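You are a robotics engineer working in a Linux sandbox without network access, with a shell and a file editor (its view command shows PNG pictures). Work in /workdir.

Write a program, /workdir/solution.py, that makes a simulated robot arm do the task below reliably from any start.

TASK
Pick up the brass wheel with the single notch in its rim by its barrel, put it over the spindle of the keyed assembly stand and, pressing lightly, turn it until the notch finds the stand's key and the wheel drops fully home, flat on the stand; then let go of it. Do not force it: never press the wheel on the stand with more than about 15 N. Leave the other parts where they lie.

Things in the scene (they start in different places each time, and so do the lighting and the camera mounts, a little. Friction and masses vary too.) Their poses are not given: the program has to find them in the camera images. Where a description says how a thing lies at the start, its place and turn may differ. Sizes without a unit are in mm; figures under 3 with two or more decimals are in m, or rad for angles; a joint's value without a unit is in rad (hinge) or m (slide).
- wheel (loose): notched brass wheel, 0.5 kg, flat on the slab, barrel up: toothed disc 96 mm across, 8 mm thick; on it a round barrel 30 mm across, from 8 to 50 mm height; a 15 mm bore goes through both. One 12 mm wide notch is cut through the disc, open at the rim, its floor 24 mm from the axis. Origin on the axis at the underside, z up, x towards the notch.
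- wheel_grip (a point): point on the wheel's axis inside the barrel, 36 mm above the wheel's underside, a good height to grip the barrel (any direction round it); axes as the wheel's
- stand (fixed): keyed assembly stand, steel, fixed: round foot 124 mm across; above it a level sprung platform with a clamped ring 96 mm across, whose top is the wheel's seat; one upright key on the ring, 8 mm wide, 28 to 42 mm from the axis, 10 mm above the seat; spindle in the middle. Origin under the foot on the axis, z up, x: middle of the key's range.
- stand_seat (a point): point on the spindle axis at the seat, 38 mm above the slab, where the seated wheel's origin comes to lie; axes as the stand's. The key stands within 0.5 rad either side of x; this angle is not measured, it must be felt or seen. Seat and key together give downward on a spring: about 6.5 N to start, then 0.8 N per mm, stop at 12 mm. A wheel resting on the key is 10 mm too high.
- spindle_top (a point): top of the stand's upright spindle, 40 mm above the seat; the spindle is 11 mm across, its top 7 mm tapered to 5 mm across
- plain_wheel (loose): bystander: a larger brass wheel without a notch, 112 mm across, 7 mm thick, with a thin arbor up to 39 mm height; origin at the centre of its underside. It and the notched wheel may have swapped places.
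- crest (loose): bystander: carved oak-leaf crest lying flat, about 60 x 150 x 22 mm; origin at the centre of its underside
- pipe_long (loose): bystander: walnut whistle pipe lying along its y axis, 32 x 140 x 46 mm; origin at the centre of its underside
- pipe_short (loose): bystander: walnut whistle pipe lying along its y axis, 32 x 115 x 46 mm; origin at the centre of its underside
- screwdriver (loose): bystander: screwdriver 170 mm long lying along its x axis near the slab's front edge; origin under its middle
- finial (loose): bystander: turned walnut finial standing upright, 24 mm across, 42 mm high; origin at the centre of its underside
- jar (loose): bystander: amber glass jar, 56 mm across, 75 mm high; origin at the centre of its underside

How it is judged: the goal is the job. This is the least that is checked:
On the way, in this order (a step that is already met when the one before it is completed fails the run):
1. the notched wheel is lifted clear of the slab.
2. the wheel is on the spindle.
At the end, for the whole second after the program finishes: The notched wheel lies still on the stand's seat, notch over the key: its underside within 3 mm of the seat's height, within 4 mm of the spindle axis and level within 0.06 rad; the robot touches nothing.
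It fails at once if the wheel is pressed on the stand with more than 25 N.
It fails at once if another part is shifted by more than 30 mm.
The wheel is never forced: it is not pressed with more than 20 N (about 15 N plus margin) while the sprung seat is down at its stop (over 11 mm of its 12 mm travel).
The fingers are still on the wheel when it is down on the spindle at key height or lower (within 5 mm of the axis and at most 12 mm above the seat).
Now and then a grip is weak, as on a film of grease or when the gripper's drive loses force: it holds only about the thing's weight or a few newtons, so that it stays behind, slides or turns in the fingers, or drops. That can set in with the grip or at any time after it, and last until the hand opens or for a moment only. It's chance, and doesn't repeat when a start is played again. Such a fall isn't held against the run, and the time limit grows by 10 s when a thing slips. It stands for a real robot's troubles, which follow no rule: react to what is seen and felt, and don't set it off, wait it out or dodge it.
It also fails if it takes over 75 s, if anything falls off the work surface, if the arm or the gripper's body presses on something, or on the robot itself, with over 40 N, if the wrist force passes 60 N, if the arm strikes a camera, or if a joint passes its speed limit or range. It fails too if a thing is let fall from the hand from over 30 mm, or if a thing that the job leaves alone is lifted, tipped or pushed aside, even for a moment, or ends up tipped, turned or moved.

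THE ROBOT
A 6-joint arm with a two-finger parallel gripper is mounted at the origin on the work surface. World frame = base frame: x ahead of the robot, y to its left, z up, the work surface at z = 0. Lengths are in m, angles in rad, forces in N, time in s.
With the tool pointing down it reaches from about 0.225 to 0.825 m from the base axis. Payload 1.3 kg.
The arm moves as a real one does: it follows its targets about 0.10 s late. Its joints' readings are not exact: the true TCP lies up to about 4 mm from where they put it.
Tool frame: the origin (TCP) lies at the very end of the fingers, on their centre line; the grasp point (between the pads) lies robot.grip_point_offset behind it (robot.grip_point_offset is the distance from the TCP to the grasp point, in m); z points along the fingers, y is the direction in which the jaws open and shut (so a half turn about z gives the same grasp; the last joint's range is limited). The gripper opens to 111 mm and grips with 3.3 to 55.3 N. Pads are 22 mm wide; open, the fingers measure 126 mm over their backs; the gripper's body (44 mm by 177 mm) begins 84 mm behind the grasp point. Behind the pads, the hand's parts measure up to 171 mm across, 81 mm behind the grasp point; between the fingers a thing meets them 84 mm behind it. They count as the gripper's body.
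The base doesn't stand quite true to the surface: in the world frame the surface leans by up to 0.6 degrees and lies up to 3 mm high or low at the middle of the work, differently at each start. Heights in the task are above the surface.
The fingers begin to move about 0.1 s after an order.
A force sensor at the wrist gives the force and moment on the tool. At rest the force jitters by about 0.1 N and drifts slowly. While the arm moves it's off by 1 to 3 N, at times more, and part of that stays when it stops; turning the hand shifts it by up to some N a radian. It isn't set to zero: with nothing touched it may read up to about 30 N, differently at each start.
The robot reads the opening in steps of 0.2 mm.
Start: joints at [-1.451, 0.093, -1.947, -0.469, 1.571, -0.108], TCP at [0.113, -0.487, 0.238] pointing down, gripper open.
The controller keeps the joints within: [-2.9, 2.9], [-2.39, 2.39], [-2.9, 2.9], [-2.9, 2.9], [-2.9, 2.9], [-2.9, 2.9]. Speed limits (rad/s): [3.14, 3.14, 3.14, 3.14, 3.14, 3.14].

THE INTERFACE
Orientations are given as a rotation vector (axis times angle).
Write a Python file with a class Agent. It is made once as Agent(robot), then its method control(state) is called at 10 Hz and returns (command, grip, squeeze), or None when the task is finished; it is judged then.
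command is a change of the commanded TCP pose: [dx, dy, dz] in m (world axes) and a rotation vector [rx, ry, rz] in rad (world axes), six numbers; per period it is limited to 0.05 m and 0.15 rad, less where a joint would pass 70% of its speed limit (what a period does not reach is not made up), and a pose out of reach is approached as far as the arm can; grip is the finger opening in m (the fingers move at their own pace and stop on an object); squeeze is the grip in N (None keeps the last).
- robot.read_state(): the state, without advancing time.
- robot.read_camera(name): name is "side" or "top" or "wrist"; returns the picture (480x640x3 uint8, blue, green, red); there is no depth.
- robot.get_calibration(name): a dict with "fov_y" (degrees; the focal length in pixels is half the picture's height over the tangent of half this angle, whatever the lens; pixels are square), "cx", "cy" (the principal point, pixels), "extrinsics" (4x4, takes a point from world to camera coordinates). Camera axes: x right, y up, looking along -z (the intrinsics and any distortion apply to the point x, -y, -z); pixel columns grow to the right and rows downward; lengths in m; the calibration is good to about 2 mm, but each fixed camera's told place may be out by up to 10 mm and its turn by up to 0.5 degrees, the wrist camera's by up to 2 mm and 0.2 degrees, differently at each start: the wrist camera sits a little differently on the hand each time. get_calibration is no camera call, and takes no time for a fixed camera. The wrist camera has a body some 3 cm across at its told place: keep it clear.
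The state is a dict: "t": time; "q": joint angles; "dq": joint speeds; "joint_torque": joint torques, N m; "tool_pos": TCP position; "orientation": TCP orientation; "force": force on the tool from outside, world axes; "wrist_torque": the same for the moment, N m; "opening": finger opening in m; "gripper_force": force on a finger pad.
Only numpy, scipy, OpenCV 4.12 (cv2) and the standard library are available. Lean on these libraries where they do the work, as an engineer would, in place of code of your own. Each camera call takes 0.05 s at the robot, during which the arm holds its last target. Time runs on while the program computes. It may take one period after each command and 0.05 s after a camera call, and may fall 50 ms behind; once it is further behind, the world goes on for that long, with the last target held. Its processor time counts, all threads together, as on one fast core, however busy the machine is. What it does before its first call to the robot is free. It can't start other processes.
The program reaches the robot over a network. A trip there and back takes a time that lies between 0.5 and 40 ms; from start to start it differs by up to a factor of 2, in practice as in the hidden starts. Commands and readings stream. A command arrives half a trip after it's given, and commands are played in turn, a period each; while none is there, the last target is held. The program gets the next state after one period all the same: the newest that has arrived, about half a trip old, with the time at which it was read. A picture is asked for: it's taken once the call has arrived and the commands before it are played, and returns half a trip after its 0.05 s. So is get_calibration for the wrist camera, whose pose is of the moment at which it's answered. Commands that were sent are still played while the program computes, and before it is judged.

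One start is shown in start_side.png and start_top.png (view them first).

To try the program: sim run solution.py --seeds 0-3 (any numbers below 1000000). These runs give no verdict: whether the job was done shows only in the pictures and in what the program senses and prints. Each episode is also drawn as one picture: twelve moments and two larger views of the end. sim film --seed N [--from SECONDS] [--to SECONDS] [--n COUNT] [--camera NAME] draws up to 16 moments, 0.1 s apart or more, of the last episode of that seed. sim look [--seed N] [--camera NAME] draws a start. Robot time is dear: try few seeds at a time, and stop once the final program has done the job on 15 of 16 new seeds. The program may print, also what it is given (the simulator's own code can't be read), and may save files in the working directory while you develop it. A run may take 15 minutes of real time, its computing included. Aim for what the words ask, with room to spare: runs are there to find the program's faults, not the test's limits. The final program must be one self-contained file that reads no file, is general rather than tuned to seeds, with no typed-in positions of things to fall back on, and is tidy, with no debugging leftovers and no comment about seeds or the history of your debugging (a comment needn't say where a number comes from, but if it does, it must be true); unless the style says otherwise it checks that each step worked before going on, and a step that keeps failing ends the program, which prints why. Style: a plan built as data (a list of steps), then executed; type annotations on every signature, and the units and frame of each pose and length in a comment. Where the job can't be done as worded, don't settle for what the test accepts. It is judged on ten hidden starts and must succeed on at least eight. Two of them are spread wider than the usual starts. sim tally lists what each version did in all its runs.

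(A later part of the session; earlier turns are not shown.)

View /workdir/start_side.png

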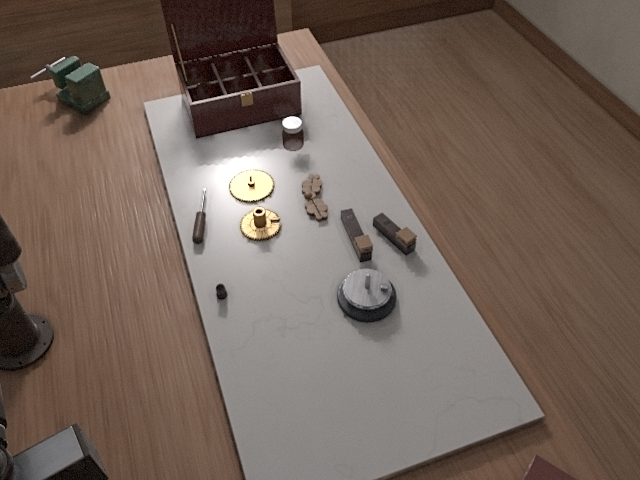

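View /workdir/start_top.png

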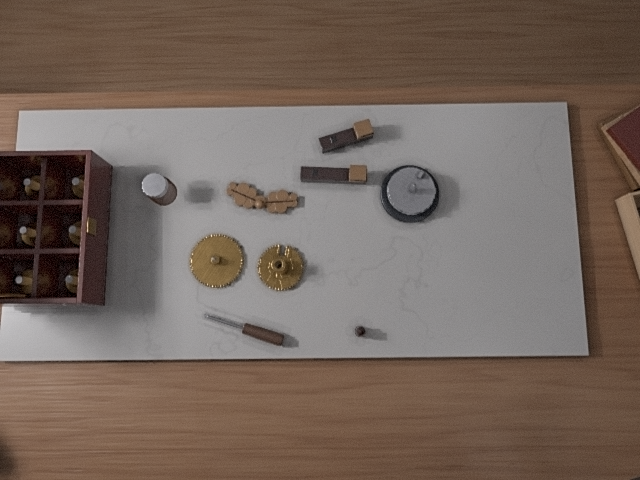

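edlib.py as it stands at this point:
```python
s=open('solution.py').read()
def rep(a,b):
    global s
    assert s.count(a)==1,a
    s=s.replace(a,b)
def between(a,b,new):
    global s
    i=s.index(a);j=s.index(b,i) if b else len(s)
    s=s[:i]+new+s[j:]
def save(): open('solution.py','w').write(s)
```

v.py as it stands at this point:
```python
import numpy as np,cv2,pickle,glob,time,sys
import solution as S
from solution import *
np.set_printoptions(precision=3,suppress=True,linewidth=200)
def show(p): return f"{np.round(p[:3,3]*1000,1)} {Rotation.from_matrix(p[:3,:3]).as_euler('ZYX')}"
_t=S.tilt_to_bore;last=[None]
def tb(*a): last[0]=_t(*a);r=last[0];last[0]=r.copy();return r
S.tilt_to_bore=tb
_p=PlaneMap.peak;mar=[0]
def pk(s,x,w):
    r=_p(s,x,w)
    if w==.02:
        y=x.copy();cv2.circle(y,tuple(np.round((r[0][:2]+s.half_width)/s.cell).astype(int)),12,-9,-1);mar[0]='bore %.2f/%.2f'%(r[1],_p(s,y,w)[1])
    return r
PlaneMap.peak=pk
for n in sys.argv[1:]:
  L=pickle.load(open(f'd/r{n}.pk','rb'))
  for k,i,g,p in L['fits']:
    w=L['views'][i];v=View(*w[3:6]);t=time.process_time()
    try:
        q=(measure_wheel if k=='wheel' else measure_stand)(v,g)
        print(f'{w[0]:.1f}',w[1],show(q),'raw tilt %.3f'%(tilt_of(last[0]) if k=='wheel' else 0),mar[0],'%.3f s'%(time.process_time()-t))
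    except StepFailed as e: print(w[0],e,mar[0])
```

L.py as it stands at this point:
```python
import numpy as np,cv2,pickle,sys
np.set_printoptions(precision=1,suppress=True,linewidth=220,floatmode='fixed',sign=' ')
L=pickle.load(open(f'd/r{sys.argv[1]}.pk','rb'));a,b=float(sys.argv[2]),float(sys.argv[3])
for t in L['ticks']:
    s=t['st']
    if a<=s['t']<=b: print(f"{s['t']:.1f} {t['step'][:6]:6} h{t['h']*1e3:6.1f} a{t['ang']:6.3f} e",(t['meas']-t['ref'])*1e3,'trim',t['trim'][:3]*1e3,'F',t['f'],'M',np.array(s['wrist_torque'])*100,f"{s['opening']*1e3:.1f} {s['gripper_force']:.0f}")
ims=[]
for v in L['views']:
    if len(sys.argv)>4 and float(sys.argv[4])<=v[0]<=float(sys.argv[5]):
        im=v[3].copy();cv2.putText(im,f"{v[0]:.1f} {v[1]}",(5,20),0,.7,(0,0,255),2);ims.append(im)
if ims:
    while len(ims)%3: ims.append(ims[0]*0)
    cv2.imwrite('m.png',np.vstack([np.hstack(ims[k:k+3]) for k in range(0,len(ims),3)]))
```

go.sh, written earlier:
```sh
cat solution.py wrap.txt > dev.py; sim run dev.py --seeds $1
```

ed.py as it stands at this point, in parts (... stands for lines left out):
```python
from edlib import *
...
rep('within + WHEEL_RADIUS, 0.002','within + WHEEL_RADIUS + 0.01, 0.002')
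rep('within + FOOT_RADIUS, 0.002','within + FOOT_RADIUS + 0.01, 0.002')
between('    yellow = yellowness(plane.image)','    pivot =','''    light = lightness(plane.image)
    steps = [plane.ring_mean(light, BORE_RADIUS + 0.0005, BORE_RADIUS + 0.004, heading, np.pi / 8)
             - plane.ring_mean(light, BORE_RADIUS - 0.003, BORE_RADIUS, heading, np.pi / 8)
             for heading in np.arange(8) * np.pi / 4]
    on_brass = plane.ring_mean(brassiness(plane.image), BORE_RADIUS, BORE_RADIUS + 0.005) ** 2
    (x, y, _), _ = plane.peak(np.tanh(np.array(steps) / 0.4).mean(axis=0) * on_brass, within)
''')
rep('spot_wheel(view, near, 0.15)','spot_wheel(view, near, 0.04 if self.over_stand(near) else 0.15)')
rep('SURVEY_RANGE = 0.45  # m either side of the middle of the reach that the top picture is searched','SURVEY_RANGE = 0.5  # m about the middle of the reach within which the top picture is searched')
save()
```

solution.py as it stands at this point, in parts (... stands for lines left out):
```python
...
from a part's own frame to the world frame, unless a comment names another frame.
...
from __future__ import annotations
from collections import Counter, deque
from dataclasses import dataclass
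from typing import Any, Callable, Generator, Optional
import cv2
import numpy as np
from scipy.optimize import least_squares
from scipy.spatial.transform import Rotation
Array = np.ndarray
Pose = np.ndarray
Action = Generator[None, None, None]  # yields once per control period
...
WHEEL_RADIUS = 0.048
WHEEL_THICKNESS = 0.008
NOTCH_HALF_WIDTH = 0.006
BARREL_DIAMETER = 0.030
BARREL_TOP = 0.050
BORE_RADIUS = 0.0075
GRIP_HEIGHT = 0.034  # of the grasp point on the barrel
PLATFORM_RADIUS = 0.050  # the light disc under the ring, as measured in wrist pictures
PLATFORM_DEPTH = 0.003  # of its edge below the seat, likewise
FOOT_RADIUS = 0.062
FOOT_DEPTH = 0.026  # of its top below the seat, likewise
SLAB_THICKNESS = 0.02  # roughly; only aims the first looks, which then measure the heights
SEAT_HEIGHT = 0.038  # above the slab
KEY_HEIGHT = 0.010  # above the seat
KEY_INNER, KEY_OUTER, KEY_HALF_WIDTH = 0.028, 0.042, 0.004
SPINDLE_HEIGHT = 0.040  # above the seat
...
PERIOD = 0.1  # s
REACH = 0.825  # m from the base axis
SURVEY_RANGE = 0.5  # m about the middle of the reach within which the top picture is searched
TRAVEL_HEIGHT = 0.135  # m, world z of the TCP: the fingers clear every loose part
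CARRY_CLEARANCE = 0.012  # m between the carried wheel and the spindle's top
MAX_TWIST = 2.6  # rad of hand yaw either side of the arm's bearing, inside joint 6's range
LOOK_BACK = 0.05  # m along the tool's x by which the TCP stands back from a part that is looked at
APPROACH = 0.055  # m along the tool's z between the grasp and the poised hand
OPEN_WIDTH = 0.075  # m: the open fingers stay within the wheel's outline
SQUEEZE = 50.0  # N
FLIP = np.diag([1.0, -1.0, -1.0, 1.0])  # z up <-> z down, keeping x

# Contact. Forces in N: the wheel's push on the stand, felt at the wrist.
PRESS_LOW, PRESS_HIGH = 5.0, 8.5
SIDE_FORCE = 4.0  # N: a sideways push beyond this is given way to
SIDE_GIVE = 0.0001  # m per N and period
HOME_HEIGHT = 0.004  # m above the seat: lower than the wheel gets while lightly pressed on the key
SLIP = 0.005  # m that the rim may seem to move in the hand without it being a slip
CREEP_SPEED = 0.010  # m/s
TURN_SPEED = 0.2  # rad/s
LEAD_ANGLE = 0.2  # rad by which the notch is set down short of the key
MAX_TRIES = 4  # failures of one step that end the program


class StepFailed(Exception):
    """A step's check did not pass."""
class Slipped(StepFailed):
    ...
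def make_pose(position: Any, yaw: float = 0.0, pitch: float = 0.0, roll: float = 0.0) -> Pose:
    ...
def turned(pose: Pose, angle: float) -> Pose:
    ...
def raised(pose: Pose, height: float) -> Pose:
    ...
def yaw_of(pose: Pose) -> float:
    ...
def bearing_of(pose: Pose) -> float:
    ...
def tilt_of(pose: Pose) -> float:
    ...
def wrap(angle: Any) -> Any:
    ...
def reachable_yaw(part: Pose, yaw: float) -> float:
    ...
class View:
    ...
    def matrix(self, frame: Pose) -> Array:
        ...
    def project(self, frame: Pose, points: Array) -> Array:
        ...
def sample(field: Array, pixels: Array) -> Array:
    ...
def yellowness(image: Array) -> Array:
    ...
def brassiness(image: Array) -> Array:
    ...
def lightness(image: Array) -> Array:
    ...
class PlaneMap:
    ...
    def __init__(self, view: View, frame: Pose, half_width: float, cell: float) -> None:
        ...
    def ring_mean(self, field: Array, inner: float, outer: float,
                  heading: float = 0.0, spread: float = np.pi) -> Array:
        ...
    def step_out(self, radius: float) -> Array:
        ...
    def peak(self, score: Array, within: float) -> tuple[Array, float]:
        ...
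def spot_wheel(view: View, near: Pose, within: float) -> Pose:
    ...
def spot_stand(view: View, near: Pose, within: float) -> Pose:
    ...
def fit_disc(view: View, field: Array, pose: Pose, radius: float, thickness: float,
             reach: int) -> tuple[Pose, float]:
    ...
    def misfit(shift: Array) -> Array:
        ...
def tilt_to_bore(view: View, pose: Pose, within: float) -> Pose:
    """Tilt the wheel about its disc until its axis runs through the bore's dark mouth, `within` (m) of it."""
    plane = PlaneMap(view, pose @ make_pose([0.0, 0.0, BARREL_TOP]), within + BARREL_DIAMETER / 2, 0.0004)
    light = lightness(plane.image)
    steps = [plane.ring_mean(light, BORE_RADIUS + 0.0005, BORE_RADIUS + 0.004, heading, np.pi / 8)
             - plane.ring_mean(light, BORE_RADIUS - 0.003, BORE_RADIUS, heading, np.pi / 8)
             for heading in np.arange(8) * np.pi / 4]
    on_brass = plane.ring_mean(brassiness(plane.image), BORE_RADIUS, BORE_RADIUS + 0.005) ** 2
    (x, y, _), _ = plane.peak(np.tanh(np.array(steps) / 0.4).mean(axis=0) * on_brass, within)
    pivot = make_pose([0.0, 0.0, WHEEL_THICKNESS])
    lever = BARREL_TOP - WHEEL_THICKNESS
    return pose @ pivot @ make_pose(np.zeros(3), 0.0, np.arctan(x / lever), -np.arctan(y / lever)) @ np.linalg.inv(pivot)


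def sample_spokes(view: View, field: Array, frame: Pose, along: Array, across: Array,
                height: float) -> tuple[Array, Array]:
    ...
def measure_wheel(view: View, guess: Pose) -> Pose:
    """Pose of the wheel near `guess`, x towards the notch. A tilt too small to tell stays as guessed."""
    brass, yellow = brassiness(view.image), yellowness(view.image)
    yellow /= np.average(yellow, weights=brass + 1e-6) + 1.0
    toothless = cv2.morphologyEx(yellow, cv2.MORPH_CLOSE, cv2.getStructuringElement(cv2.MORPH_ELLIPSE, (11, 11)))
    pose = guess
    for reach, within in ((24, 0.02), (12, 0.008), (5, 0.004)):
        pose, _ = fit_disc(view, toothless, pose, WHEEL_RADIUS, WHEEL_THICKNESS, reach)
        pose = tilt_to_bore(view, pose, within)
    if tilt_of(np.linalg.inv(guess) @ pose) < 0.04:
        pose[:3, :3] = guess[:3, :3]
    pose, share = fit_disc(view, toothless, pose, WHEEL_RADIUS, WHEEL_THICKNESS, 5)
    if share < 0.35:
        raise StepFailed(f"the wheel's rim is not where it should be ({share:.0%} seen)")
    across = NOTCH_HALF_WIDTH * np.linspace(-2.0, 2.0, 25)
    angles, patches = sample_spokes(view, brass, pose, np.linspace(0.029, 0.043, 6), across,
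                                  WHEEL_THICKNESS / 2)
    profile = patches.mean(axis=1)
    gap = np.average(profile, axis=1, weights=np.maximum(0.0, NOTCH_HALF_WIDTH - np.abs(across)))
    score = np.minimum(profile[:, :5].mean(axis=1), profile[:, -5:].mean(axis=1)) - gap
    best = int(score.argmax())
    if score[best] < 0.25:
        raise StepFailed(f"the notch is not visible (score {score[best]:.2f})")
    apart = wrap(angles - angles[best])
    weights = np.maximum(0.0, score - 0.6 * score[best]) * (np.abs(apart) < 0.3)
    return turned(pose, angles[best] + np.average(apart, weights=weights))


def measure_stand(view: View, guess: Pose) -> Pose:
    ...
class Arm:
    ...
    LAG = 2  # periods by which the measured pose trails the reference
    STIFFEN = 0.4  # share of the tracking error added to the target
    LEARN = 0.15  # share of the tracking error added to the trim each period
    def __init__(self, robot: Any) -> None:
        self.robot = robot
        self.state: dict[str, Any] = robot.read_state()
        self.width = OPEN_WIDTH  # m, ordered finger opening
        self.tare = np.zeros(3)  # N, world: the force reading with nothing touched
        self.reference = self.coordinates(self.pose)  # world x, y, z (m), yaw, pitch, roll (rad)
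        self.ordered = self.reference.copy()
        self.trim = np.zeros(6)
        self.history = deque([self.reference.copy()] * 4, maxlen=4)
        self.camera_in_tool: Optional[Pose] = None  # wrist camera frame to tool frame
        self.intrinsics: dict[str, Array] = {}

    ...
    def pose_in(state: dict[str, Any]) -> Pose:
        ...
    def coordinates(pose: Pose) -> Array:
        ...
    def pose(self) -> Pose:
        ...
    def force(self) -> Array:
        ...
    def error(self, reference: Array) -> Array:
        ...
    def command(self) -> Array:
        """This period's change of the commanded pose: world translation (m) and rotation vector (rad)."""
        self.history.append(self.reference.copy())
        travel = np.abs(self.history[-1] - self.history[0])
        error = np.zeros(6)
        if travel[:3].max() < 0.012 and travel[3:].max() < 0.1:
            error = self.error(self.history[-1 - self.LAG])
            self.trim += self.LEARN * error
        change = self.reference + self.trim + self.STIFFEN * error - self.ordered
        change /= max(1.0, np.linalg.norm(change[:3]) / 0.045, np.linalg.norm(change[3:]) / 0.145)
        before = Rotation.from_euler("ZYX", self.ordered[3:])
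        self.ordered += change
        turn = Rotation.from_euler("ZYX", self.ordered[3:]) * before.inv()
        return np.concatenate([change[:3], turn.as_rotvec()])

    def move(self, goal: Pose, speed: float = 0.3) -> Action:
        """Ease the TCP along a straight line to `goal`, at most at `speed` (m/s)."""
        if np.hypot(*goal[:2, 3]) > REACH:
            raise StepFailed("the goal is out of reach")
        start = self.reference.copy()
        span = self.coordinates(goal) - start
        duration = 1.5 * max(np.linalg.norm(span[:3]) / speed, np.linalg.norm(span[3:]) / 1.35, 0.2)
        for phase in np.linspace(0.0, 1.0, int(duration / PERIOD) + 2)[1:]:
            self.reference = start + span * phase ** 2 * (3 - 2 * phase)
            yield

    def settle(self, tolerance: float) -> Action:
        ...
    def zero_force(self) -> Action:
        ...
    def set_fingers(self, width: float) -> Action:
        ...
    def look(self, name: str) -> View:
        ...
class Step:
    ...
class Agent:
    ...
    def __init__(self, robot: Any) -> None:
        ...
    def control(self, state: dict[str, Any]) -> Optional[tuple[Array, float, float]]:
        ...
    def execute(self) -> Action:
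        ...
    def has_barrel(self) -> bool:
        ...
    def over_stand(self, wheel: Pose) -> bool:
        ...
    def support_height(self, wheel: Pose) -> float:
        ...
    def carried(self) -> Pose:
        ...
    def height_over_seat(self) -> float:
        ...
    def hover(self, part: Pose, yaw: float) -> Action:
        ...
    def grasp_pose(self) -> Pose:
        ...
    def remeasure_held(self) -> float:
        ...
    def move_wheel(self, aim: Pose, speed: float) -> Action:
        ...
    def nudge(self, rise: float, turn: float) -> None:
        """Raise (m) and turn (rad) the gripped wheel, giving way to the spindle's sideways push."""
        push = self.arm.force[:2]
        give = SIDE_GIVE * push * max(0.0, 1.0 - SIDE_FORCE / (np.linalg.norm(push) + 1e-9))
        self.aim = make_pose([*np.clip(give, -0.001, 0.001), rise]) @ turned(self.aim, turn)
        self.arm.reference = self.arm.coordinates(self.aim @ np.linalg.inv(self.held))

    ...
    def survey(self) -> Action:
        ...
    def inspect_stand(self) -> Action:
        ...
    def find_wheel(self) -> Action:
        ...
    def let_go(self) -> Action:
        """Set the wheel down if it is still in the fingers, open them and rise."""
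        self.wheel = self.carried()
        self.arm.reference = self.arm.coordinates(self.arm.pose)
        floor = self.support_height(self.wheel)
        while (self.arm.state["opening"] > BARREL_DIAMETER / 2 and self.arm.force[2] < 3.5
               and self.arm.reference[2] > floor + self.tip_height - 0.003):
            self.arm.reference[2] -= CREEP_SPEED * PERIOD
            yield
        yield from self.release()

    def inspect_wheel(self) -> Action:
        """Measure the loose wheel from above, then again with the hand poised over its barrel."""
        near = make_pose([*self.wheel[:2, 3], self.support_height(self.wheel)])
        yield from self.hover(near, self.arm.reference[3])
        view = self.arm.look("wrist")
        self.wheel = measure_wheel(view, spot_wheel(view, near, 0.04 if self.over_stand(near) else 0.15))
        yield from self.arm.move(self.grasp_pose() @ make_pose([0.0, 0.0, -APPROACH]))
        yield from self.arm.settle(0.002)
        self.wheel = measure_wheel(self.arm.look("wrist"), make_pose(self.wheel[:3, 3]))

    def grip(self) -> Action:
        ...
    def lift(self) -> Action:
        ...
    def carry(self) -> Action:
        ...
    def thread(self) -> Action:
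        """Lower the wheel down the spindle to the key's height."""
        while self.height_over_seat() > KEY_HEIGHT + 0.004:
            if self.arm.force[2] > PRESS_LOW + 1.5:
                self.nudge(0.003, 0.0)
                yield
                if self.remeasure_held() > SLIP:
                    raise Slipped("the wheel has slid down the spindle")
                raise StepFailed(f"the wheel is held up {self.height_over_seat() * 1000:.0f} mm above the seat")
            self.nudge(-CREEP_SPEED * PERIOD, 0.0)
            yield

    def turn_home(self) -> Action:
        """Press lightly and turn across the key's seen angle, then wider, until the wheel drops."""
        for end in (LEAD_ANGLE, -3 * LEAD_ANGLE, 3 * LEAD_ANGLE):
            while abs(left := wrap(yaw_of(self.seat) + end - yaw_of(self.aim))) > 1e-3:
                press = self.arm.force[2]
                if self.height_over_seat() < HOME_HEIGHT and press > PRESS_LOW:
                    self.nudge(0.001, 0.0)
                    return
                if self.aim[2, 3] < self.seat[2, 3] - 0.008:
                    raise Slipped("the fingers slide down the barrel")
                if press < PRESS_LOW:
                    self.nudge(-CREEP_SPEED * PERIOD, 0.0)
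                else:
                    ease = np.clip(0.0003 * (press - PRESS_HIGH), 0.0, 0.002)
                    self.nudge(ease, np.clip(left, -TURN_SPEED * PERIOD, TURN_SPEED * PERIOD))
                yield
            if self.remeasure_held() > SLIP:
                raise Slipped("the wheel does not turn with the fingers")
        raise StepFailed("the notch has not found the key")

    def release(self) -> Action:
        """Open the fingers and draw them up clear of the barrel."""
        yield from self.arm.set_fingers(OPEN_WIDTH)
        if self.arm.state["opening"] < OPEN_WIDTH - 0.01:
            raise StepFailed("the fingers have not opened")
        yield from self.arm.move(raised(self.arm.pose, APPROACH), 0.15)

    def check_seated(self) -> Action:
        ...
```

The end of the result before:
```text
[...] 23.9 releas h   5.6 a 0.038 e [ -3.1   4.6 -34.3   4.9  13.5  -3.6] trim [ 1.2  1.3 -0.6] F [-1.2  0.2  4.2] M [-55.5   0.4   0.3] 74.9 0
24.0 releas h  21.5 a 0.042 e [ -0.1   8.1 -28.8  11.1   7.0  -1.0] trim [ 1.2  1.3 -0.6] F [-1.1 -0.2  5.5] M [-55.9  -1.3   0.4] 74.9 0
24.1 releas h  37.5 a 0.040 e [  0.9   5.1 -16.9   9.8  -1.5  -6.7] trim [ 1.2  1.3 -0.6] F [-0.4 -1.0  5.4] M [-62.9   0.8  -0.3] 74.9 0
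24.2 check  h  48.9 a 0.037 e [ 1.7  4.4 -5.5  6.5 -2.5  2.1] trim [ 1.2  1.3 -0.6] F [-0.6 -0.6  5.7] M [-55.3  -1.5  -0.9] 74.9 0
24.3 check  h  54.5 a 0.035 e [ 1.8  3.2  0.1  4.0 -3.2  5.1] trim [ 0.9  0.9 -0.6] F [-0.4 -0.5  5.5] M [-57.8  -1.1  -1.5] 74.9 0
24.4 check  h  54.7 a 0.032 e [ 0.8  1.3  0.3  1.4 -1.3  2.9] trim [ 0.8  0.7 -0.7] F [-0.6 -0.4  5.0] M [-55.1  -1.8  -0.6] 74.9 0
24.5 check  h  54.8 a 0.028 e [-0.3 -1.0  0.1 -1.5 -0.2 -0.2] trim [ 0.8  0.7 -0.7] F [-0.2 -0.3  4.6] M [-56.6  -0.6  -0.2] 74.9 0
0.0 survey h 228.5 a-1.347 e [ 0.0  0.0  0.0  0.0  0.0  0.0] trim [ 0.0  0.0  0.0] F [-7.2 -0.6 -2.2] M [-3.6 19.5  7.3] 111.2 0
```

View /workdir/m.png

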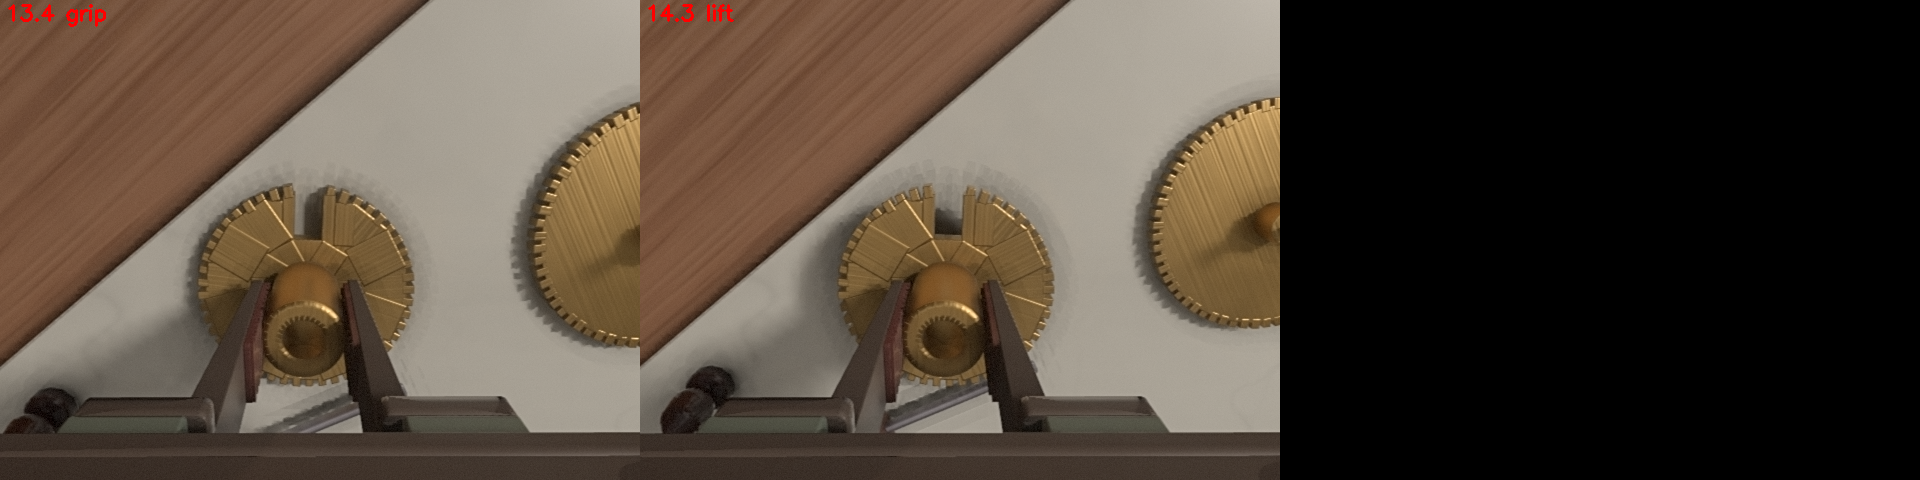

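```bash
cd /workdir; cat > ed.py <<'E'
from edlib import *
rep('''    """Tilt the wheel about its disc until its axis runs through the bore's dark mouth, `within` (m) of it."""
''','''    """Tilt the wheel about its disc until its axis runs through the bore's dark mouth.

    The mouth is looked for `within` (m) of the axis. If it is lost in shadow the pose is kept.
    """
''')
rep('''    (x, y, _), _ = plane.peak(np.tanh(np.array(steps) / 0.4).mean(axis=0) * on_brass, within)
''','''    (x, y, _), best = plane.peak(np.tanh(np.array(steps) / 0.4).mean(axis=0) * on_brass, within)
    if best < 0.65:
        return pose
''')
rep('@ pose) < 0.04:','@ pose) < 0.06:')
rep('''    brass, yellow = brassiness(view.image), yellowness(view.image)
    yellow /= np.average(yellow, weights=brass + 1e-6) + 1.0
''','''    yellow = yellowness(view.image)
    yellow /= np.average(yellow, weights=brassiness(view.image) ** 4 + 1e-6) + 1.0
''')
rep('''sample_spokes(view, brass, pose, np.linspace(0.029, 0.043, 6), across,
                                  WHEEL_THICKNESS / 2)''','''sample_spokes(view, np.minimum(yellow, 1.0), pose, np.linspace(0.029, 0.043, 6),
                                    across, WHEEL_THICKNESS / 2)''')
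rep('''        self.arm.reference = self.arm.coordinates(self.arm.pose)
''','')
rep('self.arm.look("wrist"), make_pose(self.wheel[:3, 3]))','self.arm.look("wrist"), self.wheel)')
rep('''        self.trim = np.zeros(6)
''','''        self.trim = np.zeros(6)
        self.in_contact = False  # holds the trim, which would otherwise wind up against the contact
''')
rep('if travel[:3].max() < 0.012','if not self.in_contact and travel[:3].max() < 0.012')
rep('''        start = self.reference.copy()
''','''        self.in_contact = False
        start = self.reference.copy()
''')
rep('''    @property
    def force''','''    @property
    def target(self) -> Pose:
        """The TCP's reference pose."""
        return make_pose(self.reference[:3], *self.reference[3:]) @ FLIP

    @property
    def force''')
rep('raised(self.arm.pose, APPROACH)','raised(self.arm.target, APPROACH)')
between('        push = self.arm.force[:2]','        self.arm.reference = self.arm.coordinates(self.aim','''        self.arm.in_contact |= bool(np.linalg.norm(self.arm.force) > TOUCH)
        push = np.linalg.norm(self.arm.force[:2])
        direction = self.arm.force[:2] / (push + 1e-9)
        already = (self.aim - self.carried())[:2, 3] @ direction
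        give = 0.0005 * direction if push > SIDE_FORCE and already < 0.0005 else np.zeros(2)
        self.aim = make_pose([*give, rise]) @ turned(self.aim, turn)
''')
rep('''PRESS_LOW, PRESS_HIGH = 5.0, 8.5
''','''TOUCH = 1.5
PRESS_LOW, PRESS_HIGH = 3.0, 7.0  # the band that is kept while turning
''')
rep('''SIDE_GIVE = 0.0001  # m per N and period
''','')
rep('TURN_SPEED = 0.2 ','TURN_SPEED = 0.15 ')
rep('self.arm.force[2] > PRESS_LOW + 1.5','self.arm.force[2] > PRESS_HIGH - 1.0')
rep('''                    self.nudge(-CREEP_SPEED * PERIOD, 0.0)
                else:
                    ease = np.clip(0.0003 * (press - PRESS_HIGH), 0.0, 0.002)
''','''                    self.nudge(-0.6 * CREEP_SPEED * PERIOD, 0.0)
                else:
                    ease = np.clip(0.0002 * (press - PRESS_HIGH), 0.0, 0.002)
''')
rep('''                    self.nudge(0.001, 0.0)
''','''                    self.nudge(self.carried()[2, 3] - self.aim[2, 3], 0.0)
''')
save()
E
python3 ed.py; python3 v.py 45372 13689 1042 45622 12121| cut -c1-130 | grep -E "grip|lift|carry|check|the "; sed -i "s/,'max Fz'/,'maxF',max([np.linalg.norm(t['f']) for t in LOG['ticks'] if t['step'] in('thread','turn home','release')]+[0]).__round__(1),'max Fz'/" wrap.txt; sh go.sh 4-7
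```

```text
13.0 grip [623.9 235.4  22.2] [ 2.026 -0.    -0.   ] raw tilt 0.020 bore 0.74/0.48 0.099 s
14.8 lift [623.9 235.5  39.9] [2.031 0.    0.   ] raw tilt 0.028 bore 0.72/0.49 0.098 s
18.3 carry [ 536.3 -180.7  113.9] [-0.427 -0.005 -0.007] raw tilt 0.009 bore 0.41/0.40 0.099 s
29.3 grip [ 539.1 -177.8   63.3] [-0.437 -0.13   0.045] raw tilt 0.137 bore 0.42/0.37 0.092 s
36.0 grip [ 539.4 -177.8   63.5] [-0.44  -0.13   0.045] raw tilt 0.137 bore 0.40/0.34 0.090 s
42.6 grip [ 539.4 -177.9   63.7] [-0.44  -0.138  0.049] raw tilt 0.147 bore 0.39/0.36 0.089 s
49.1 grip [ 539.4 -178.1   64. ] [-0.44  -0.138  0.049] raw tilt 0.147 bore 0.39/0.36 0.094 s
13.4 grip [424.5 113.3  21.8] [ 2.414 -0.     0.   ] raw tilt 0.000 bore 0.54/0.25 0.093 s
14.3 lift [425.2 114.2  41.6] [ 2.417  0.001 -0.002] raw tilt 0.003 bore 0.54/0.26 0.093 s
18.3 carry [ 519.7 -237.1  115.5] [-0.42  -0.001 -0.011] raw tilt 0.011 bore 0.48/0.43 0.095 s
28.8 grip [ 519.6 -232.4   61. ] [-0.259 -0.     0.   ] raw tilt 0.000 bore 0.51/0.37 0.092 s
30.4 lift [ 517.8 -232.9   76.6] [-0.249  0.007 -0.004] raw tilt 0.008 bore 0.41/0.37 0.091 s
38.4 grip [ 519.1 -232.2   60.8] [-0.258  0.    -0.   ] raw tilt 0.000 bore 0.51/0.36 0.093 s
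39.9 lift [ 517.6 -232.8   76.6] [-0.252  0.006 -0.003] raw tilt 0.007 bore 0.39/0.36 0.094 s
47.6 grip [ 518.3 -232.4   60.7] [-0.258  0.    -0.   ] raw tilt 0.000 bore 0.49/0.36 0.098 s
48.7 lift [ 517.6 -232.9   76.1] [-0.252  0.005 -0.002] raw tilt 0.005 bore 0.41/0.37 0.095 s
56.6 grip [ 518.1 -232.5   60.8] [-0.255  0.    -0.   ] raw tilt 0.000 bore 0.49/0.35 0.100 s
57.6 lift [ 517.6 -233.1   75.9] [-0.248  0.005 -0.001] raw tilt 0.005 bore 0.40/0.37 0.098 s
12.2 grip [551.1 -21.   17.6] [2.317 0.    0.   ] raw tilt 0.036 bore 0.67/0.34 0.096 s
13.2 lift [551.9 -20.2  37.6] [ 2.316  0.002 -0.002] raw tilt 0.002 bore 0.64/0.34 0.093 s
17.1 carry [ 529.7 -221.6  110.8] [-0.531  0.    -0.002] raw tilt 0.002 bore 0.57/0.40 0.091 s
26.8 check [ 529.6 -220.9   54.4] [-0.336  0.     0.   ] raw tilt 0.015 bore 0.95/0.41 0.092 s
10.7 grip [563.7 -20.7  18.8] [-1.987 -0.     0.   ] raw tilt 0.007 bore 0.97/0.52 0.096 s
11.6 lift [564.5 -20.9  38.3] [-1.988  0.001  0.002] raw tilt 0.006 bore 0.96/0.52 0.099 s
13.7 carry [ 648.8 -184.4  115.3] [-0.824 -0.009  0.001] raw tilt 0.009 bore 0.45/0.40 0.095 s
24.5 check [ 651.9 -181.1   55.4] [-0.599  0.     0.   ] raw tilt 0.007 bore 0.94/0.51 0.090 s
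12.5 grip [471.3 159.7  21.4] [ 0.785 -0.001  0.001] raw tilt 0.028 bore 0.80/0.39 0.094 s
13.8 lift [473.  160.5  39.6] [ 0.788 -0.004 -0.002] raw tilt 0.016 bore 0.80/0.42 0.094 s
16.1 carry [ 625.4 -139.2  113. ] [-0.042 -0.002 -0.009] raw tilt 0.013 bore 0.86/0.49 0.089 s
26.9 check [ 628.2 -134.9   59.1] [0.109 0.    0.   ] raw tilt 0.015 bore 0.96/0.47 0.091 s
31.4 grip [ 627.1 -133.8   58.8] [ 0.106  0.021 -0.003] raw tilt 0.021 bore 0.96/0.49 0.098 s
33.7 lift [ 625.3 -133.6   72.9] [ 0.109  0.017 -0.011] raw tilt 0.021 bore 0.90/0.51 0.097 s
38.0083 the notch is not visible (score 0.15) bore 0.11/0.11
48.5 grip [ 627.2 -133.9   58.8] [ 0.105  0.014 -0.005] raw tilt 0.014 bore 0.96/0.51 0.106 s
50.3 lift [ 627.6 -133.9   77.1] [ 0.106  0.018 -0.013] raw tilt 0.023 bore 0.93/0.57 0.095 s
55.8833 the notch is not visible (score 0.13) bore 0.11/0.11
69.6 grip [ 626.8 -134.    58.6] [0.176 0.025 0.007] raw tilt 0.026 bore 0.95/0.53 0.091 s
70.5 lift [ 626.5 -133.8   75. ] [ 0.178  0.026 -0.003] raw tilt 0.026 bore 0.91/0.57 0.092 s
70.9 carry [ 627.2 -133.7   80.9] [-0.026  0.085  0.003] raw tilt 0.085 bore 0.91/0.53 0.092 s
seed 4: ran (30.42 s, 0.72 s of it while the program computed)
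  peaks (forces smoothed over 0.04 s; joint_speed as a share of its limit): {'wrist_N': 8.21, 'joint_speed': 0.43}
  printed:
     4.2 stand [ 519.8 -234.    60.7] [-0.227  0.     0.   ]
     4.9 stand [ 520.2 -234.6   61.1] [-0.227  0.     0.   ]
     7.1 measure wheel wheel [423.2 115.2  20.2] [2.407 0.    0.   ] tool [  54.9   -0.5 -115.8] [ 2.835 -0.003  0.001]
     10.6 measure wheel wheel [424.5 113.2  20.3] [2.411 0.    0.   ] tool [ -1.1   1.4 -78.1] [ 0.002 -0.001  0.002]
     13.4 grip wheel [424.4 113.3  22.2] [ 2.421 -0.     0.   ] tool [  0.3   0.  -20.5] [0.01  0.    0.001]
     14.3 lift wheel [425.4 113.6  41.3] [ 2.42   0.001 -0.003] tool [  0.3   0.1 -20.7] [0.009 0.    0.001]
     18.3 carry wheel [ 519.7 -237.4  115.7] [-0.423 -0.001 -0.011] tool [  0.5   0.3 -20.7] [0.012 0.    0.001]
     29.0 check wheel [ 521.8 -234.8   60.4] [-0.211  0.     0.   ] tool [  1.8   0.4 -76.4] [0.017 0.    0.001]
    29.0 s: the wheel is home.
    log 13689 maxF 8.0 max Fz 7.6
seed 5: ran (26.51 s, 0.8 s of it while the program computed)
  peaks (forces smoothed over 0.04 s; joint_speed as a share of its limit): {'wrist_N': 8.6, 'joint_speed': 0.51}
  printed:
     3.9 stand [ 650.7 -179.9   55.9] [-0.628  0.     0.   ]
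     4.9 stand [ 650.  -180.3   56.1] [-0.628  0.     0.   ]
     6.2 measure wheel wheel [564.3 -21.1  17.3] [-2.008  0.     0.   ] tool [  52.5    2.9 -118.4] [-1.179  0.003 -0.003]
     8.1 measure wheel wheel [564.1 -20.5  18.2] [-2.001  0.     0.   ] tool [ -1.3  -1.3 -76.3] [0.012 0.001 0.001]
     10.8 grip wheel [563.7 -20.7  18.8] [-1.983 -0.     0.   ] tool [  0.3  -0.4 -21.6] [ 0.017  0.001 -0.   ]
     11.8 lift wheel [564.4 -20.7  38.5] [-1.984  0.001  0.002] tool [  0.5  -0.4 -21.5] [ 0.016  0.001 -0.   ]
     13.8 carry wheel [ 648.1 -187.1  115. ] [-0.831 -0.009  0.001] tool [  0.5  -0.2 -22. ] [ 0.024  0.001 -0.   ]
     25.1 check wheel [ 651.8 -179.5   55.1] [-0.618  0.     0.   ] tool [  2.5   1.5 -76.8] [ 0.01  -0.002  0.001]
    25.1 s: the wheel is home.
    log 45622 maxF 8.2 max Fz 8.2
seed 6: ran (30.77 s, 0.76 s of it while the program computed)
  peaks (forces smoothed over 0.04 s; joint_speed as a share of its limit): {'wrist_N': 8.73, 'joint_speed': 0.58}
  printed:
     3.9 stand [ 633.3 -171.9   62.5] [0.393 0.    0.   ]
     4.8 stand [ 633.2 -173.1   62.9] [0.384 0.    0.   ]
     7.8 measure wheel wheel [445.6 315.2  23.6] [-2.268  0.     0.   ] tool [  54.2    0.4 -111.3] [-2.46  -0.001 -0.001]
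     10.6 measure wheel wheel [447.  317.2  25.2] [-2.274  0.     0.   ] tool [ -1.8  -0.9 -76.5] [-0.287 -0.001 -0.001]
     13.4 grip wheel [446.3 316.8  25.8] [-2.272 -0.     0.   ] tool [  0.3  -0.9 -21.7] [-0.29   0.001 -0.001]
     14.4 lift wheel [447.7 316.6  45.5] [-2.271  0.     0.007] tool [  0.2  -0.8 -21.8] [-0.29   0.001 -0.001]
     17.9 carry wheel [ 631.5 -179.4  121.4] [ 0.18   0.003 -0.011] tool [  0.4  -0.6 -21.7] [-0.283  0.001 -0.001]
     29.4 check wheel [ 634.6 -173.    61. ] [0.405 0.    0.   ] tool [  2.6  -2.  -77.3] [-0.271 -0.002 -0.003]
    29.4 s: the wheel is home.
    log 40116 maxF 7.6 max Fz 7.5
seed 7: ran (31.45 s, 0.72 s of it while the program computed)
  peaks (forces smoothed over 0.04 s; joint_speed as a share of its limit): {'wrist_N': 5.27, 'joint_speed': 0.43}
  printed:
     4.1 stand [557.8 -83.   59.6] [-0.428  0.     0.   ]
     5.3 stand [558.6 -82.5  59.9] [-0.428  0.     0.   ]
     7.0 measure wheel wheel [436.  183.2  20.6] [2.815 0.    0.   ] tool [  46.9    3.7 -117.2] [-2.842 -0.006 -0.001]
     11.3 measure wheel wheel [438.2 180.4  21.3] [2.828 0.    0.   ] tool [ -1.5   2.1 -77.7] [ 0.013 -0.001  0.002]
     14.1 grip wheel [437.8 180.5  22.5] [ 2.83 -0.    0.  ] tool [  0.4   0.1 -21. ] [0.003 0.    0.001]
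     15.0 lift wheel [438.5 180.9  42.1] [ 2.832  0.002 -0.002] tool [  0.6   0.2 -21. ] [0.003 0.    0.001]
     19.7 carry wheel [557.7 -82.8 111.3] [-0.634  0.005 -0.004] tool [  0.4   0.3 -20.8] [-0.001  0.     0.001]
     30.0 check wheel [559.7 -82.5  58.9] [-0.439  0.     0.   ] tool [  1.    1.1 -78.4] [0.008 0.001 0.001]
    30.0 s: the wheel is home.
    log 16433 maxF 8.7 max Fz 7.8
seed 4 drawn, picture: /workdir/pics/film_12_4.png
seed 5 drawn, picture: /workdir/pics/film_12_5.png
seed 6 drawn, picture: /workdir/pics/film_12_6.png
seed 7 drawn, picture: /workdir/pics/film_12_7.png
4 run
```

View /workdir/pics/film_12_6.png

```bash
cd /workdir; python3 L.py 40116 23.5 28.5 | cut -c1-150; python3 L.py 16433 11 15 | cut -c1-150 | awk 'NR%2'
```

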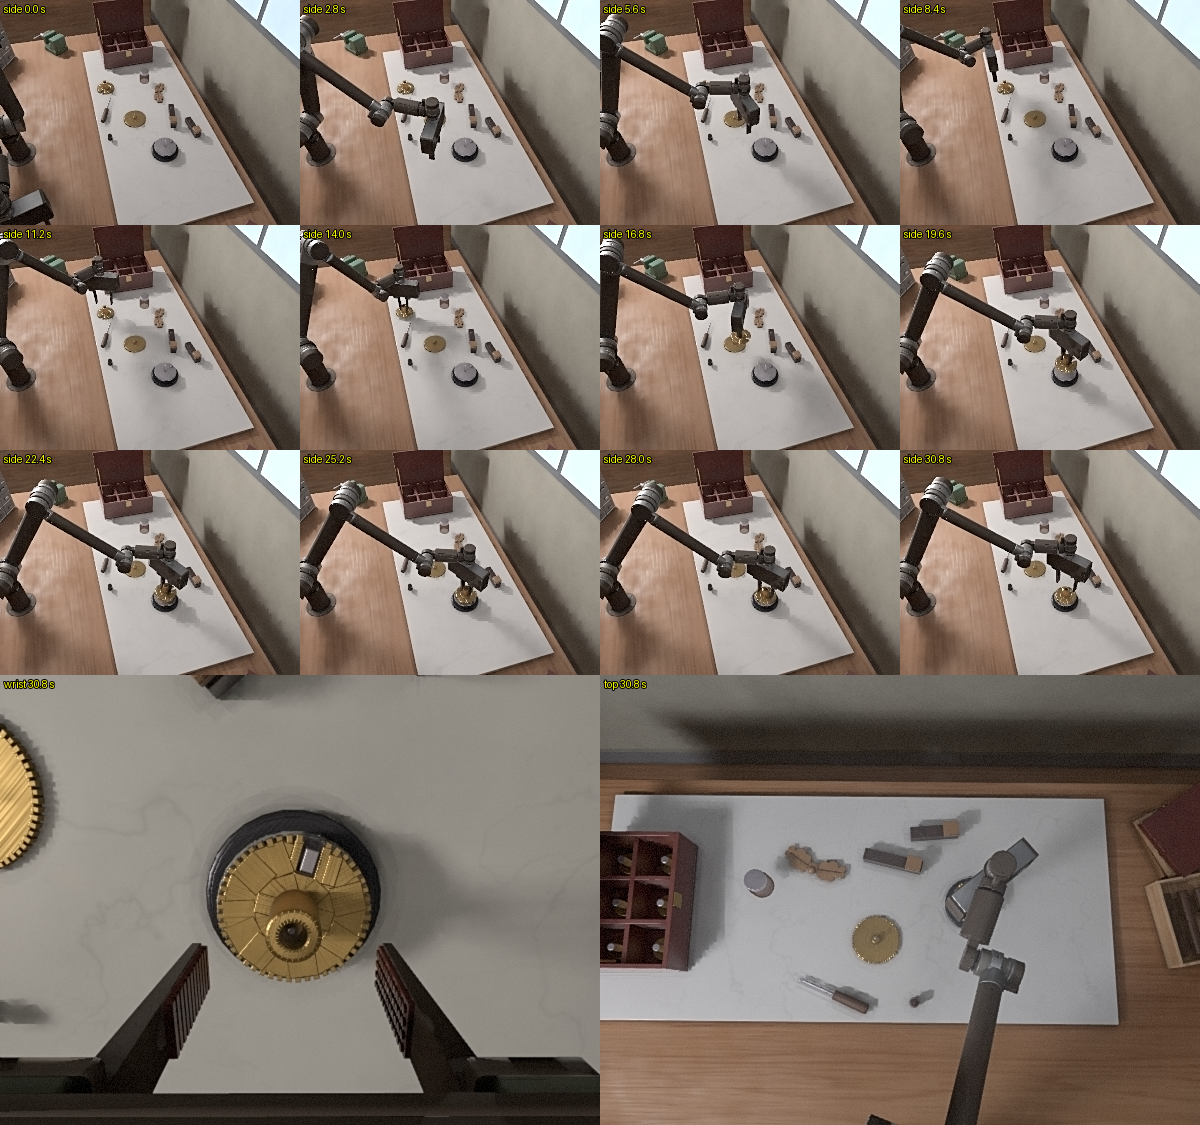

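```text
23.6 turn h h  14.0 a-0.199 e [ 0.1  0.4  1.6  0.7  0.3 -0.2] trim [-2.5  1.9 -1.9] F [-0.1  0.0  0.2] M [ 14.2  24.3 -30.9] 29.7 50
23.7 turn h h  13.0 a-0.199 e [ 0.1  0.5  1.2  0.7  0.3 -0.1] trim [-2.5  1.9 -1.8] F [-0.2 -0.1 -0.0] M [ 13.2  24.7 -30.9] 29.7 50
23.8 turn h h  12.3 a-0.199 e [ 0.1  0.5  1.1  0.7  0.3 -0.1] trim [-2.6  1.8 -1.8] F [-0.1  0.1 -0.0] M [ 14.7  24.6 -30.8] 29.7 50
23.9 turn h h  11.8 a-0.199 e [ 0.2  0.4  1.2  0.7  0.1 -0.3] trim [-2.6  1.7 -1.8] F [-0.0  0.1 -0.2] M [ 14.6  23.7 -30.6] 29.7 50
24.0 turn h h  11.2 a-0.200 e [ 0.1  0.4  1.2  0.5  0.1 -0.2] trim [-2.6  1.7 -1.8] F [-0.1  0.0 -0.2] M [ 14.3  23.7 -30.9] 29.7 50
24.1 turn h h  10.6 a-0.200 e [ 0.1  0.4  1.2  0.4  0.2 -0.2] trim [-2.6  1.6 -1.8] F [ 0.1 -0.2 -0.2] M [ 14.0  23.5 -31.2] 29.7 50
24.2 turn h h  10.0 a-0.200 e [ 0.1  0.5  1.2  0.4  0.3 -0.1] trim [-2.6  1.5 -1.8] F [-0.0  0.0  0.0] M [ 14.3  24.4 -30.5] 29.7 50
24.3 turn h h   9.5 a-0.200 e [ 0.2  0.4  1.3  0.4 -0.1 -0.3] trim [-2.7  1.5 -1.8] F [-0.2 -0.1  0.4] M [ 15.8  25.2 -29.9] 29.7 50
24.4 turn h h   9.4 a-0.199 e [ 0.5  0.4  1.8  0.5 -1.2 -1.0] trim [-2.7  1.4 -1.9] F [-0.2  0.0  1.1] M [ 17.7  25.9 -29.7] 29.7 50
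24.5 turn h h   9.3 a-0.199 e [ 0.8  0.3  2.3  0.6 -2.0 -1.8] trim [-2.7  1.4 -1.9] F [-0.5 -0.0  2.0] M [ 19.4  27.5 -30.0] 29.7 50
24.6 turn h h   9.1 a-0.200 e [  1.1   0.1   2.1 -14.7  -3.4  -1.9] trim [-2.7  1.4 -1.9] F [-0.6  0.3  3.4] M [ 29.5  28.7 -28.0] 29.7 50
24.7 turn h h   9.0 a-0.198 e [  1.3  -0.1   2.0 -27.6  -3.9  -2.8] trim [-2.7  1.4 -1.9] F [-1.0  0.3  4.4] M [ 27.6  31.8 -29.3] 29.7 50
24.8 turn h h   8.9 a-0.187 e [  1.4  -0.4   1.9 -31.5  -4.4  -3.1] trim [-2.7  1.4 -1.9] F [-0.5  0.0  4.5] M [ 22.9  13.6 -30.7] 29.7 50
24.9 turn h h   8.9 a-0.177 e [  1.4  -0.7   1.9 -37.4  -4.7  -3.2] trim [-2.7  1.4 -1.9] F [ 0.5 -0.2  5.0] M [ 20.9   1.2 -30.6] 29.7 50
25.0 turn h h   8.8 a-0.169 e [  1.4  -0.8   1.8 -43.6  -4.5  -3.7] trim [-2.7  1.4 -1.9] F [ 0.8 -0.3  5.4] M [ 19.9  -2.0 -33.6] 29.7 50
25.1 turn h h   8.8 a-0.150 e [  1.3  -1.0   1.7 -39.8  -4.1  -4.1] trim [-2.7  1.4 -1.9] F [ 0.6  0.0  6.2] M [ 19.2  -1.3 -33.3] 29.7 50
25.2 turn h h   8.7 a-0.132 e [  1.2  -1.1   1.7 -37.3  -3.8  -4.3] trim [-2.7  1.4 -1.9] F [ 0.5 -0.1  7.0] M [ 19.5  -1.1 -33.8] 29.7 50
25.3 turn h h   8.5 a-0.116 e [  1.1  -1.3   1.5 -35.8  -3.7  -4.2] trim [-2.7  1.4 -1.9] F [ 0.5 -0.3  7.1] M [ 18.1  -6.4 -33.3] 29.7 50
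25.4 turn h h   8.3 a-0.100 e [  0.9  -1.4   1.3 -35.0  -3.2  -3.5] trim [-2.7  1.4 -1.9] F [ 1.1 -0.8  6.8] M [ 15.7 -19.3 -32.2] 29.7 50
25.5 turn h h   8.0 a-0.085 e [  0.6  -1.6   1.0 -34.8  -2.7  -2.5] trim [-2.7  1.4 -1.9] F [ 1.2 -0.9  7.1] M [ 16.7 -23.5 -31.4] 29.7 50
25.6 turn h h   7.7 a-0.070 e [  0.3  -1.8   0.7 -34.6  -1.8  -2.0] trim [-2.7  1.4 -1.9] F [ 1.0 -1.0  7.1] M [ 16.4 -24.2 -32.4] 29.7 50
25.7 turn h h   7.5 a-0.055 e [ -0.0  -2.0   0.4 -34.7  -1.2  -1.4] trim [-2.7  1.4 -1.9] F [ 1.1 -0.8  7.3] M [ 16.3 -24.7 -31.6] 29.7 50
25.8 turn h h   7.3 a-0.040 e [ -0.3  -2.2   0.1 -35.0  -0.9  -0.7] trim [-2.7  1.4 -1.9] F [ 1.2 -0.8  7.5] M [ 17.3 -26.1 -31.3] 29.7 50
25.9 turn h h   7.2 a-0.025 e [ -0.4  -2.2  -0.1 -35.3  -0.7  -0.2] trim [-2.7  1.4 -1.9] F [ 1.1 -0.8  7.5] M [ 18.9 -25.9 -33.3] 29.7 50
26.0 turn h h   5.6 a-0.006 e [ -1.6  -1.4  -1.1 -15.5   1.5   4.6] trim [-2.7  1.4 -1.9] F [ 2.4 -0.7  3.0] M [ 26.4 -24.4 -27.2] 29.7 50
26.1 turn h h   3.2 a 0.009 e [-1.9  0.8 -3.0 -1.1 10.3  3.4] trim [-2.7  1.4 -1.9] F [ 5.5 -2.9 -0.8] M [-31.3 -95.1 -26.5] 29.7 50
26.2 turn h h   3.1 a 0.012 e [-1.9  0.7 -2.4  1.6  9.8  3.8] trim [-2.7  1.4 -1.9] F [ 4.5 -2.3  1.1] M [-21.1 -73.3 -28.6] 29.7 50
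26.3 turn h h   2.6 a 0.010 e [-2.0  0.6 -2.3  0.4  5.7  7.2] trim [-2.7  1.4 -1.9] F [ 5.1 -1.5  0.6] M [ -2.9 -87.0 -27.3] 29.7 50
26.4 turn h h   2.6 a 0.011 e [-1.9  0.7 -1.7  1.3  7.4  5.4] trim [-2.7  1.4 -1.9] F [ 3.4 -1.8  0.6] M [-12.8 -51.7 -28.4] 29.7 50
26.5 turn h h   2.4 a 0.011 e [-1.9  0.7 -1.3  1.0  6.2  5.0] trim [-2.7  1.4 -1.9] F [ 2.8 -1.5  0.6] M [ -7.0 -41.1 -28.1] 29.7 50
26.6 turn h h   2.1 a 0.011 e [-1.9  0.7 -1.1  0.9  5.5  4.9] trim [-2.7  1.4 -1.9] F [ 2.1 -1.3  0.5] M [ -2.3 -23.3 -29.0] 29.7 50
26.7 turn h h   1.6 a 0.011 e [-1.9  0.7 -0.9  0.8  4.9  4.9] trim [-2.7  1.4 -1.9] F [ 1.3 -1.0  0.4] M [  2.1  -5.7 -28.1] 29.7 50
26.8 turn h h   1.1 a 0.011 e [-1.8  0.7 -0.8  0.8  4.7  4.7] trim [-2.7  1.4 -1.9] F [ 0.5 -0.8  0.4] M [  6.9   9.4 -28.2] 29.7 50
26.9 turn h h   0.6 a 0.011 e [-1.7  0.7 -0.7  1.0  4.6  4.5] trim [-2.7  1.4 -1.9] F [ 0.0 -0.6 -0.1] M [ 11.7  23.1 -27.8] 29.7 50
27.0 turn h h   0.5 a 0.011 e [-1.2  0.7 -0.3  1.0  3.0  3.4] trim [-2.7  1.4 -1.9] F [-0.1 -0.6 -0.2] M [ 12.8  22.2 -26.6] 29.7 50
27.1 turn h h   0.3 a 0.011 e [-0.8  0.6  0.2  1.0  2.0  2.3] trim [-2.7  1.4 -1.9] F [-0.1 -0.7 -0.0] M [ 10.5  23.4 -27.1] 29.7 50
27.2 turn h h   0.0 a 0.011 e [-0.6  0.6  0.5  1.0  1.6  1.6] trim [-2.7  1.4 -1.9] F [-0.1 -0.6 -0.0] M [ 11.5  23.1 -27.1] 29.7 50
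27.3 turn h h  -0.2 a 0.011 e [-0.2  0.5  0.8  1.1  0.7  0.9] trim [-2.7  1.4 -1.9] F [-0.3 -0.7  0.5] M [ 14.5  27.4 -26.4] 29.7 50
27.4 turn h h  -0.3 a 0.012 e [ 0.2  0.5  1.4  1.7 -0.8  0.1] trim [-2.7  1.4 -1.9] F [-0.5 -0.5  0.9] M [ 17.4  29.7 -26.6] 29.7 50
27.5 turn h h  -0.3 a 0.015 e [ 0.6  0.4  1.9  5.2 -2.1 -0.6] trim [-2.7  1.4 -1.9] F [-0.4 -0.4  1.8] M [ 26.8  33.9 -26.4] 29.7 50
27.6 turn h h  -0.4 a 0.021 e [ 1.0  0.3  2.5 10.9 -3.2 -1.6] trim [-2.7  1.4 -1.9] F [-0.5 -0.2  2.9] M [ 32.6  39.9 -26.0] 29.7 50
27.7 releas h  -0.4 a 0.019 e [ 1.4  0.2 -0.0  9.3 -3.6 -3.0] trim [-2.7  1.4 -1.9] F [-0.9 -0.4  4.6] M [ 34.8  52.0 -23.7] 29.7 50
27.8 releas h  -0.5 a 0.016 e [ 1.4  0.1 -0.1  5.7 -4.5 -2.8] trim [-2.7  1.4 -1.9] F [-1.3 -0.1  5.7] M [ 45.6  61.7 -24.2] 29.7 50
27.9 releas h  -0.3 a 0.014 e [ 0.8 -2.0  0.1  3.6  4.6 -9.3] trim [-2.7  1.4 -1.9] F [-0.7 -0.9  4.5] M [ 13.4  27.7 -27.3] 37.4 0
28.0 releas h  -0.9 a 0.012 e [ 0.3 -2.0 -0.5  1.8  5.1 -6.4] trim [-2.7  1.4 -1.9] F [ 0.2 -1.0  4.6] M [ 11.6  22.4 -26.6] 52.2 0
28.1 releas h  -0.8 a 0.011 e [ 0.3 -1.4 -0.4  0.9  2.6 -3.9] trim [-2.7  1.4 -1.9] F [ 0.0 -0.5  5.2] M [ 12.0  22.0 -27.5] 68.0 0
28.2 releas h  -1.3 a 0.010 e [-0.1 -1.0 -0.9  0.2  2.4 -1.2] trim [-2.7  1.4 -1.9] F [-0.2 -0.6  4.7] M [ 12.3  24.0 -27.2] 74.2 0
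28.3 releas h  -1.2 a 0.010 e [ 0.0 -1.0 -0.8 -0.2  1.5 -0.9] trim [-2.7  1.4 -1.9] F [ 0.2 -0.6  5.0] M [ 13.1  22.1 -26.6] 74.9 0
28.4 releas h  -1.3 a 0.010 e [-0.1 -0.8 -0.9 -0.4  1.4 -0.1] trim [-2.7  1.4 -1.9] F [ 0.0 -0.6  4.8] M [ 12.8  23.3 -26.7] 74.9 0
28.5 releas h  -1.4 a 0.009 e [-0.2 -0.7 -5.1 -0.6  1.3  0.6] trim [-2.7  1.5 -1.8] F [ 0.1 -0.5  4.6] M [ 13.4  22.9 -26.6] 74.9 0
11.0 measur h  37.6 a-3.047 e [-1.4 -0.8 -0.6 -6.7 -3.6 -0.6] trim [ 3.9  2.8 -6.7] F [ 0.6 -8.2  0.8] M [-17.2  -0.7  10.5] 74.9 0
11.2 grip   h  16.5 a-3.041 e [ 1.1 -0.3  0.8 -0.1  0.8 -2.5] trim [ 3.6  2.9 -6.9] F [-0.3 -8.6  0.6] M [-17.7   1.6  10.2] 74.9 0
11.6 grip   h  16.5 a-3.042 e [ 1.2 -0.4  0.9 -2.0  1.4 -1.9] trim [ 3.2  3.1 -7.2] F [ 0.1 -8.7  0.5] M [-18.3   0.4  11.2] 74.9 0
11.8 grip   h  16.5 a-3.043 e [ 1.1 -0.3  3.9 -3.4  1.3 -1.8] trim [ 2.8  3.2 -7.4] F [-0.1 -0.0 -0.0] M [-19.2   1.2  10.5] 74.9 0
12.0 grip   h  14.5 a-3.042 e [ 1.8  1.1  9.6 -3.8  3.1 -3.2] trim [ 2.4  3.1 -7.8] F [ 0.1  0.5  0.0] M [-17.1   0.4  10.8] 74.9 0
12.2 grip   h   5.7 a-3.038 e [-0.3  1.1 11.4 -2.6  0.2 -0.7] trim [ 2.4  3.1 -7.8] F [-0.4  0.2 -0.1] M [-18.7   1.2  11.3] 74.9 0
12.4 grip   h  -4.7 a-3.034 e [-0.7  1.7 12.6 -1.8  0.1 -0.6] trim [ 2.4  3.1 -7.8] F [-0.2  0.3  0.1] M [-19.1   0.9  11.1] 74.9 0
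12.6 grip   h -16.4 a-3.030 e [-1.2  2.3 11.5 -0.1 -0.6 -0.5] trim [ 2.4  3.1 -7.8] F [-0.3  0.1 -0.1] M [-15.6   0.7  10.4] 74.9 0
12.8 grip   h -27.1 a-3.029 e [-0.8  1.3  8.6 -1.0 -0.6 -0.2] trim [ 2.4  3.1 -7.8] F [-0.2  0.1  0.0] M [-18.1   0.4  10.3] 74.9 0
13.0 grip   h -35.1 a-3.028 e [-0.4  0.5  3.6 -1.0 -0.6 -0.2] trim [ 2.5  3.0 -8.0] F [-0.2  0.5  0.1] M [-17.3   0.7  10.7] 74.9 0
13.2 grip   h -38.9 a-3.028 e [-0.0 -0.1 -0.2 -0.6 -0.4 -0.3] trim [ 2.5  3.0 -8.0] F [ 0.0  0.1 -0.0] M [-18.7  -0.1  10.8] 74.9 0
13.4 grip   h -38.9 a-3.028 e [ 0.0 -0.1 -0.3 -0.4  0.1 -0.3] trim [ 2.5  3.0 -7.9] F [-0.1 -0.0  0.1] M [-17.7   0.9  10.6] 74.9 0
13.6 grip   h -38.9 a-3.028 e [ 0.1 -0.1 -0.2 -0.5  0.1 -0.3] trim [ 2.5  3.0 -7.9] F [-0.0  0.1  0.2] M [-18.0   0.8  10.8] 54.0 0
13.8 grip   h -38.9 a-3.028 e [ 0.0  0.1 -0.2 -1.0 -0.3 -1.1] trim [ 2.5  3.0 -7.8] F [-0.0 -0.1  0.1] M [-6.0 -8.5  9.7] 29.5 50
14.0 lift   h -37.4 a-3.025 e [ 0.0  0.1 -1.6 -0.9 -0.4 -0.8] trim [ 2.5  3.0 -7.7] F [ 0.3  0.3 -0.1] M [ -0.5 -12.4  10.1] 29.5 50
14.3 lift   h -37.4 a-3.030 e [-0.6 -0.2 -9.1 -5.7 -2.8  1.6] trim [ 2.6  3.0 -7.4] F [ 0.8  0.8  1.1] M [ 15.2 -29.3  10.4] 29.5 50
14.5 lift   h -33.2 a-3.027 e [ -4.2  -2.4 -12.4  -1.5  -8.6  11.8] trim [ 3.7  3.7 -6.1] F [-0.0  0.1 -4.6] M [-16.3  -3.6  10.4] 29.5 50
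14.7 lift   h -20.1 a-3.024 e [ 0.4  0.2 -0.7  1.7  2.3 -2.1] trim [ 4.0  3.8 -5.8] F [-0.2  0.2 -3.4] M [-18.3  -3.9  10.2] 29.5 50
14.9 carry  h -17.9 a-3.024 e [ 0.6  0.3 -4.0  1.6  0.8 -1.4] trim [ 3.6  3.6 -6.3] F [-0.3  0.2 -3.9] M [-18.1   2.9  10.9] 29.5 50
```

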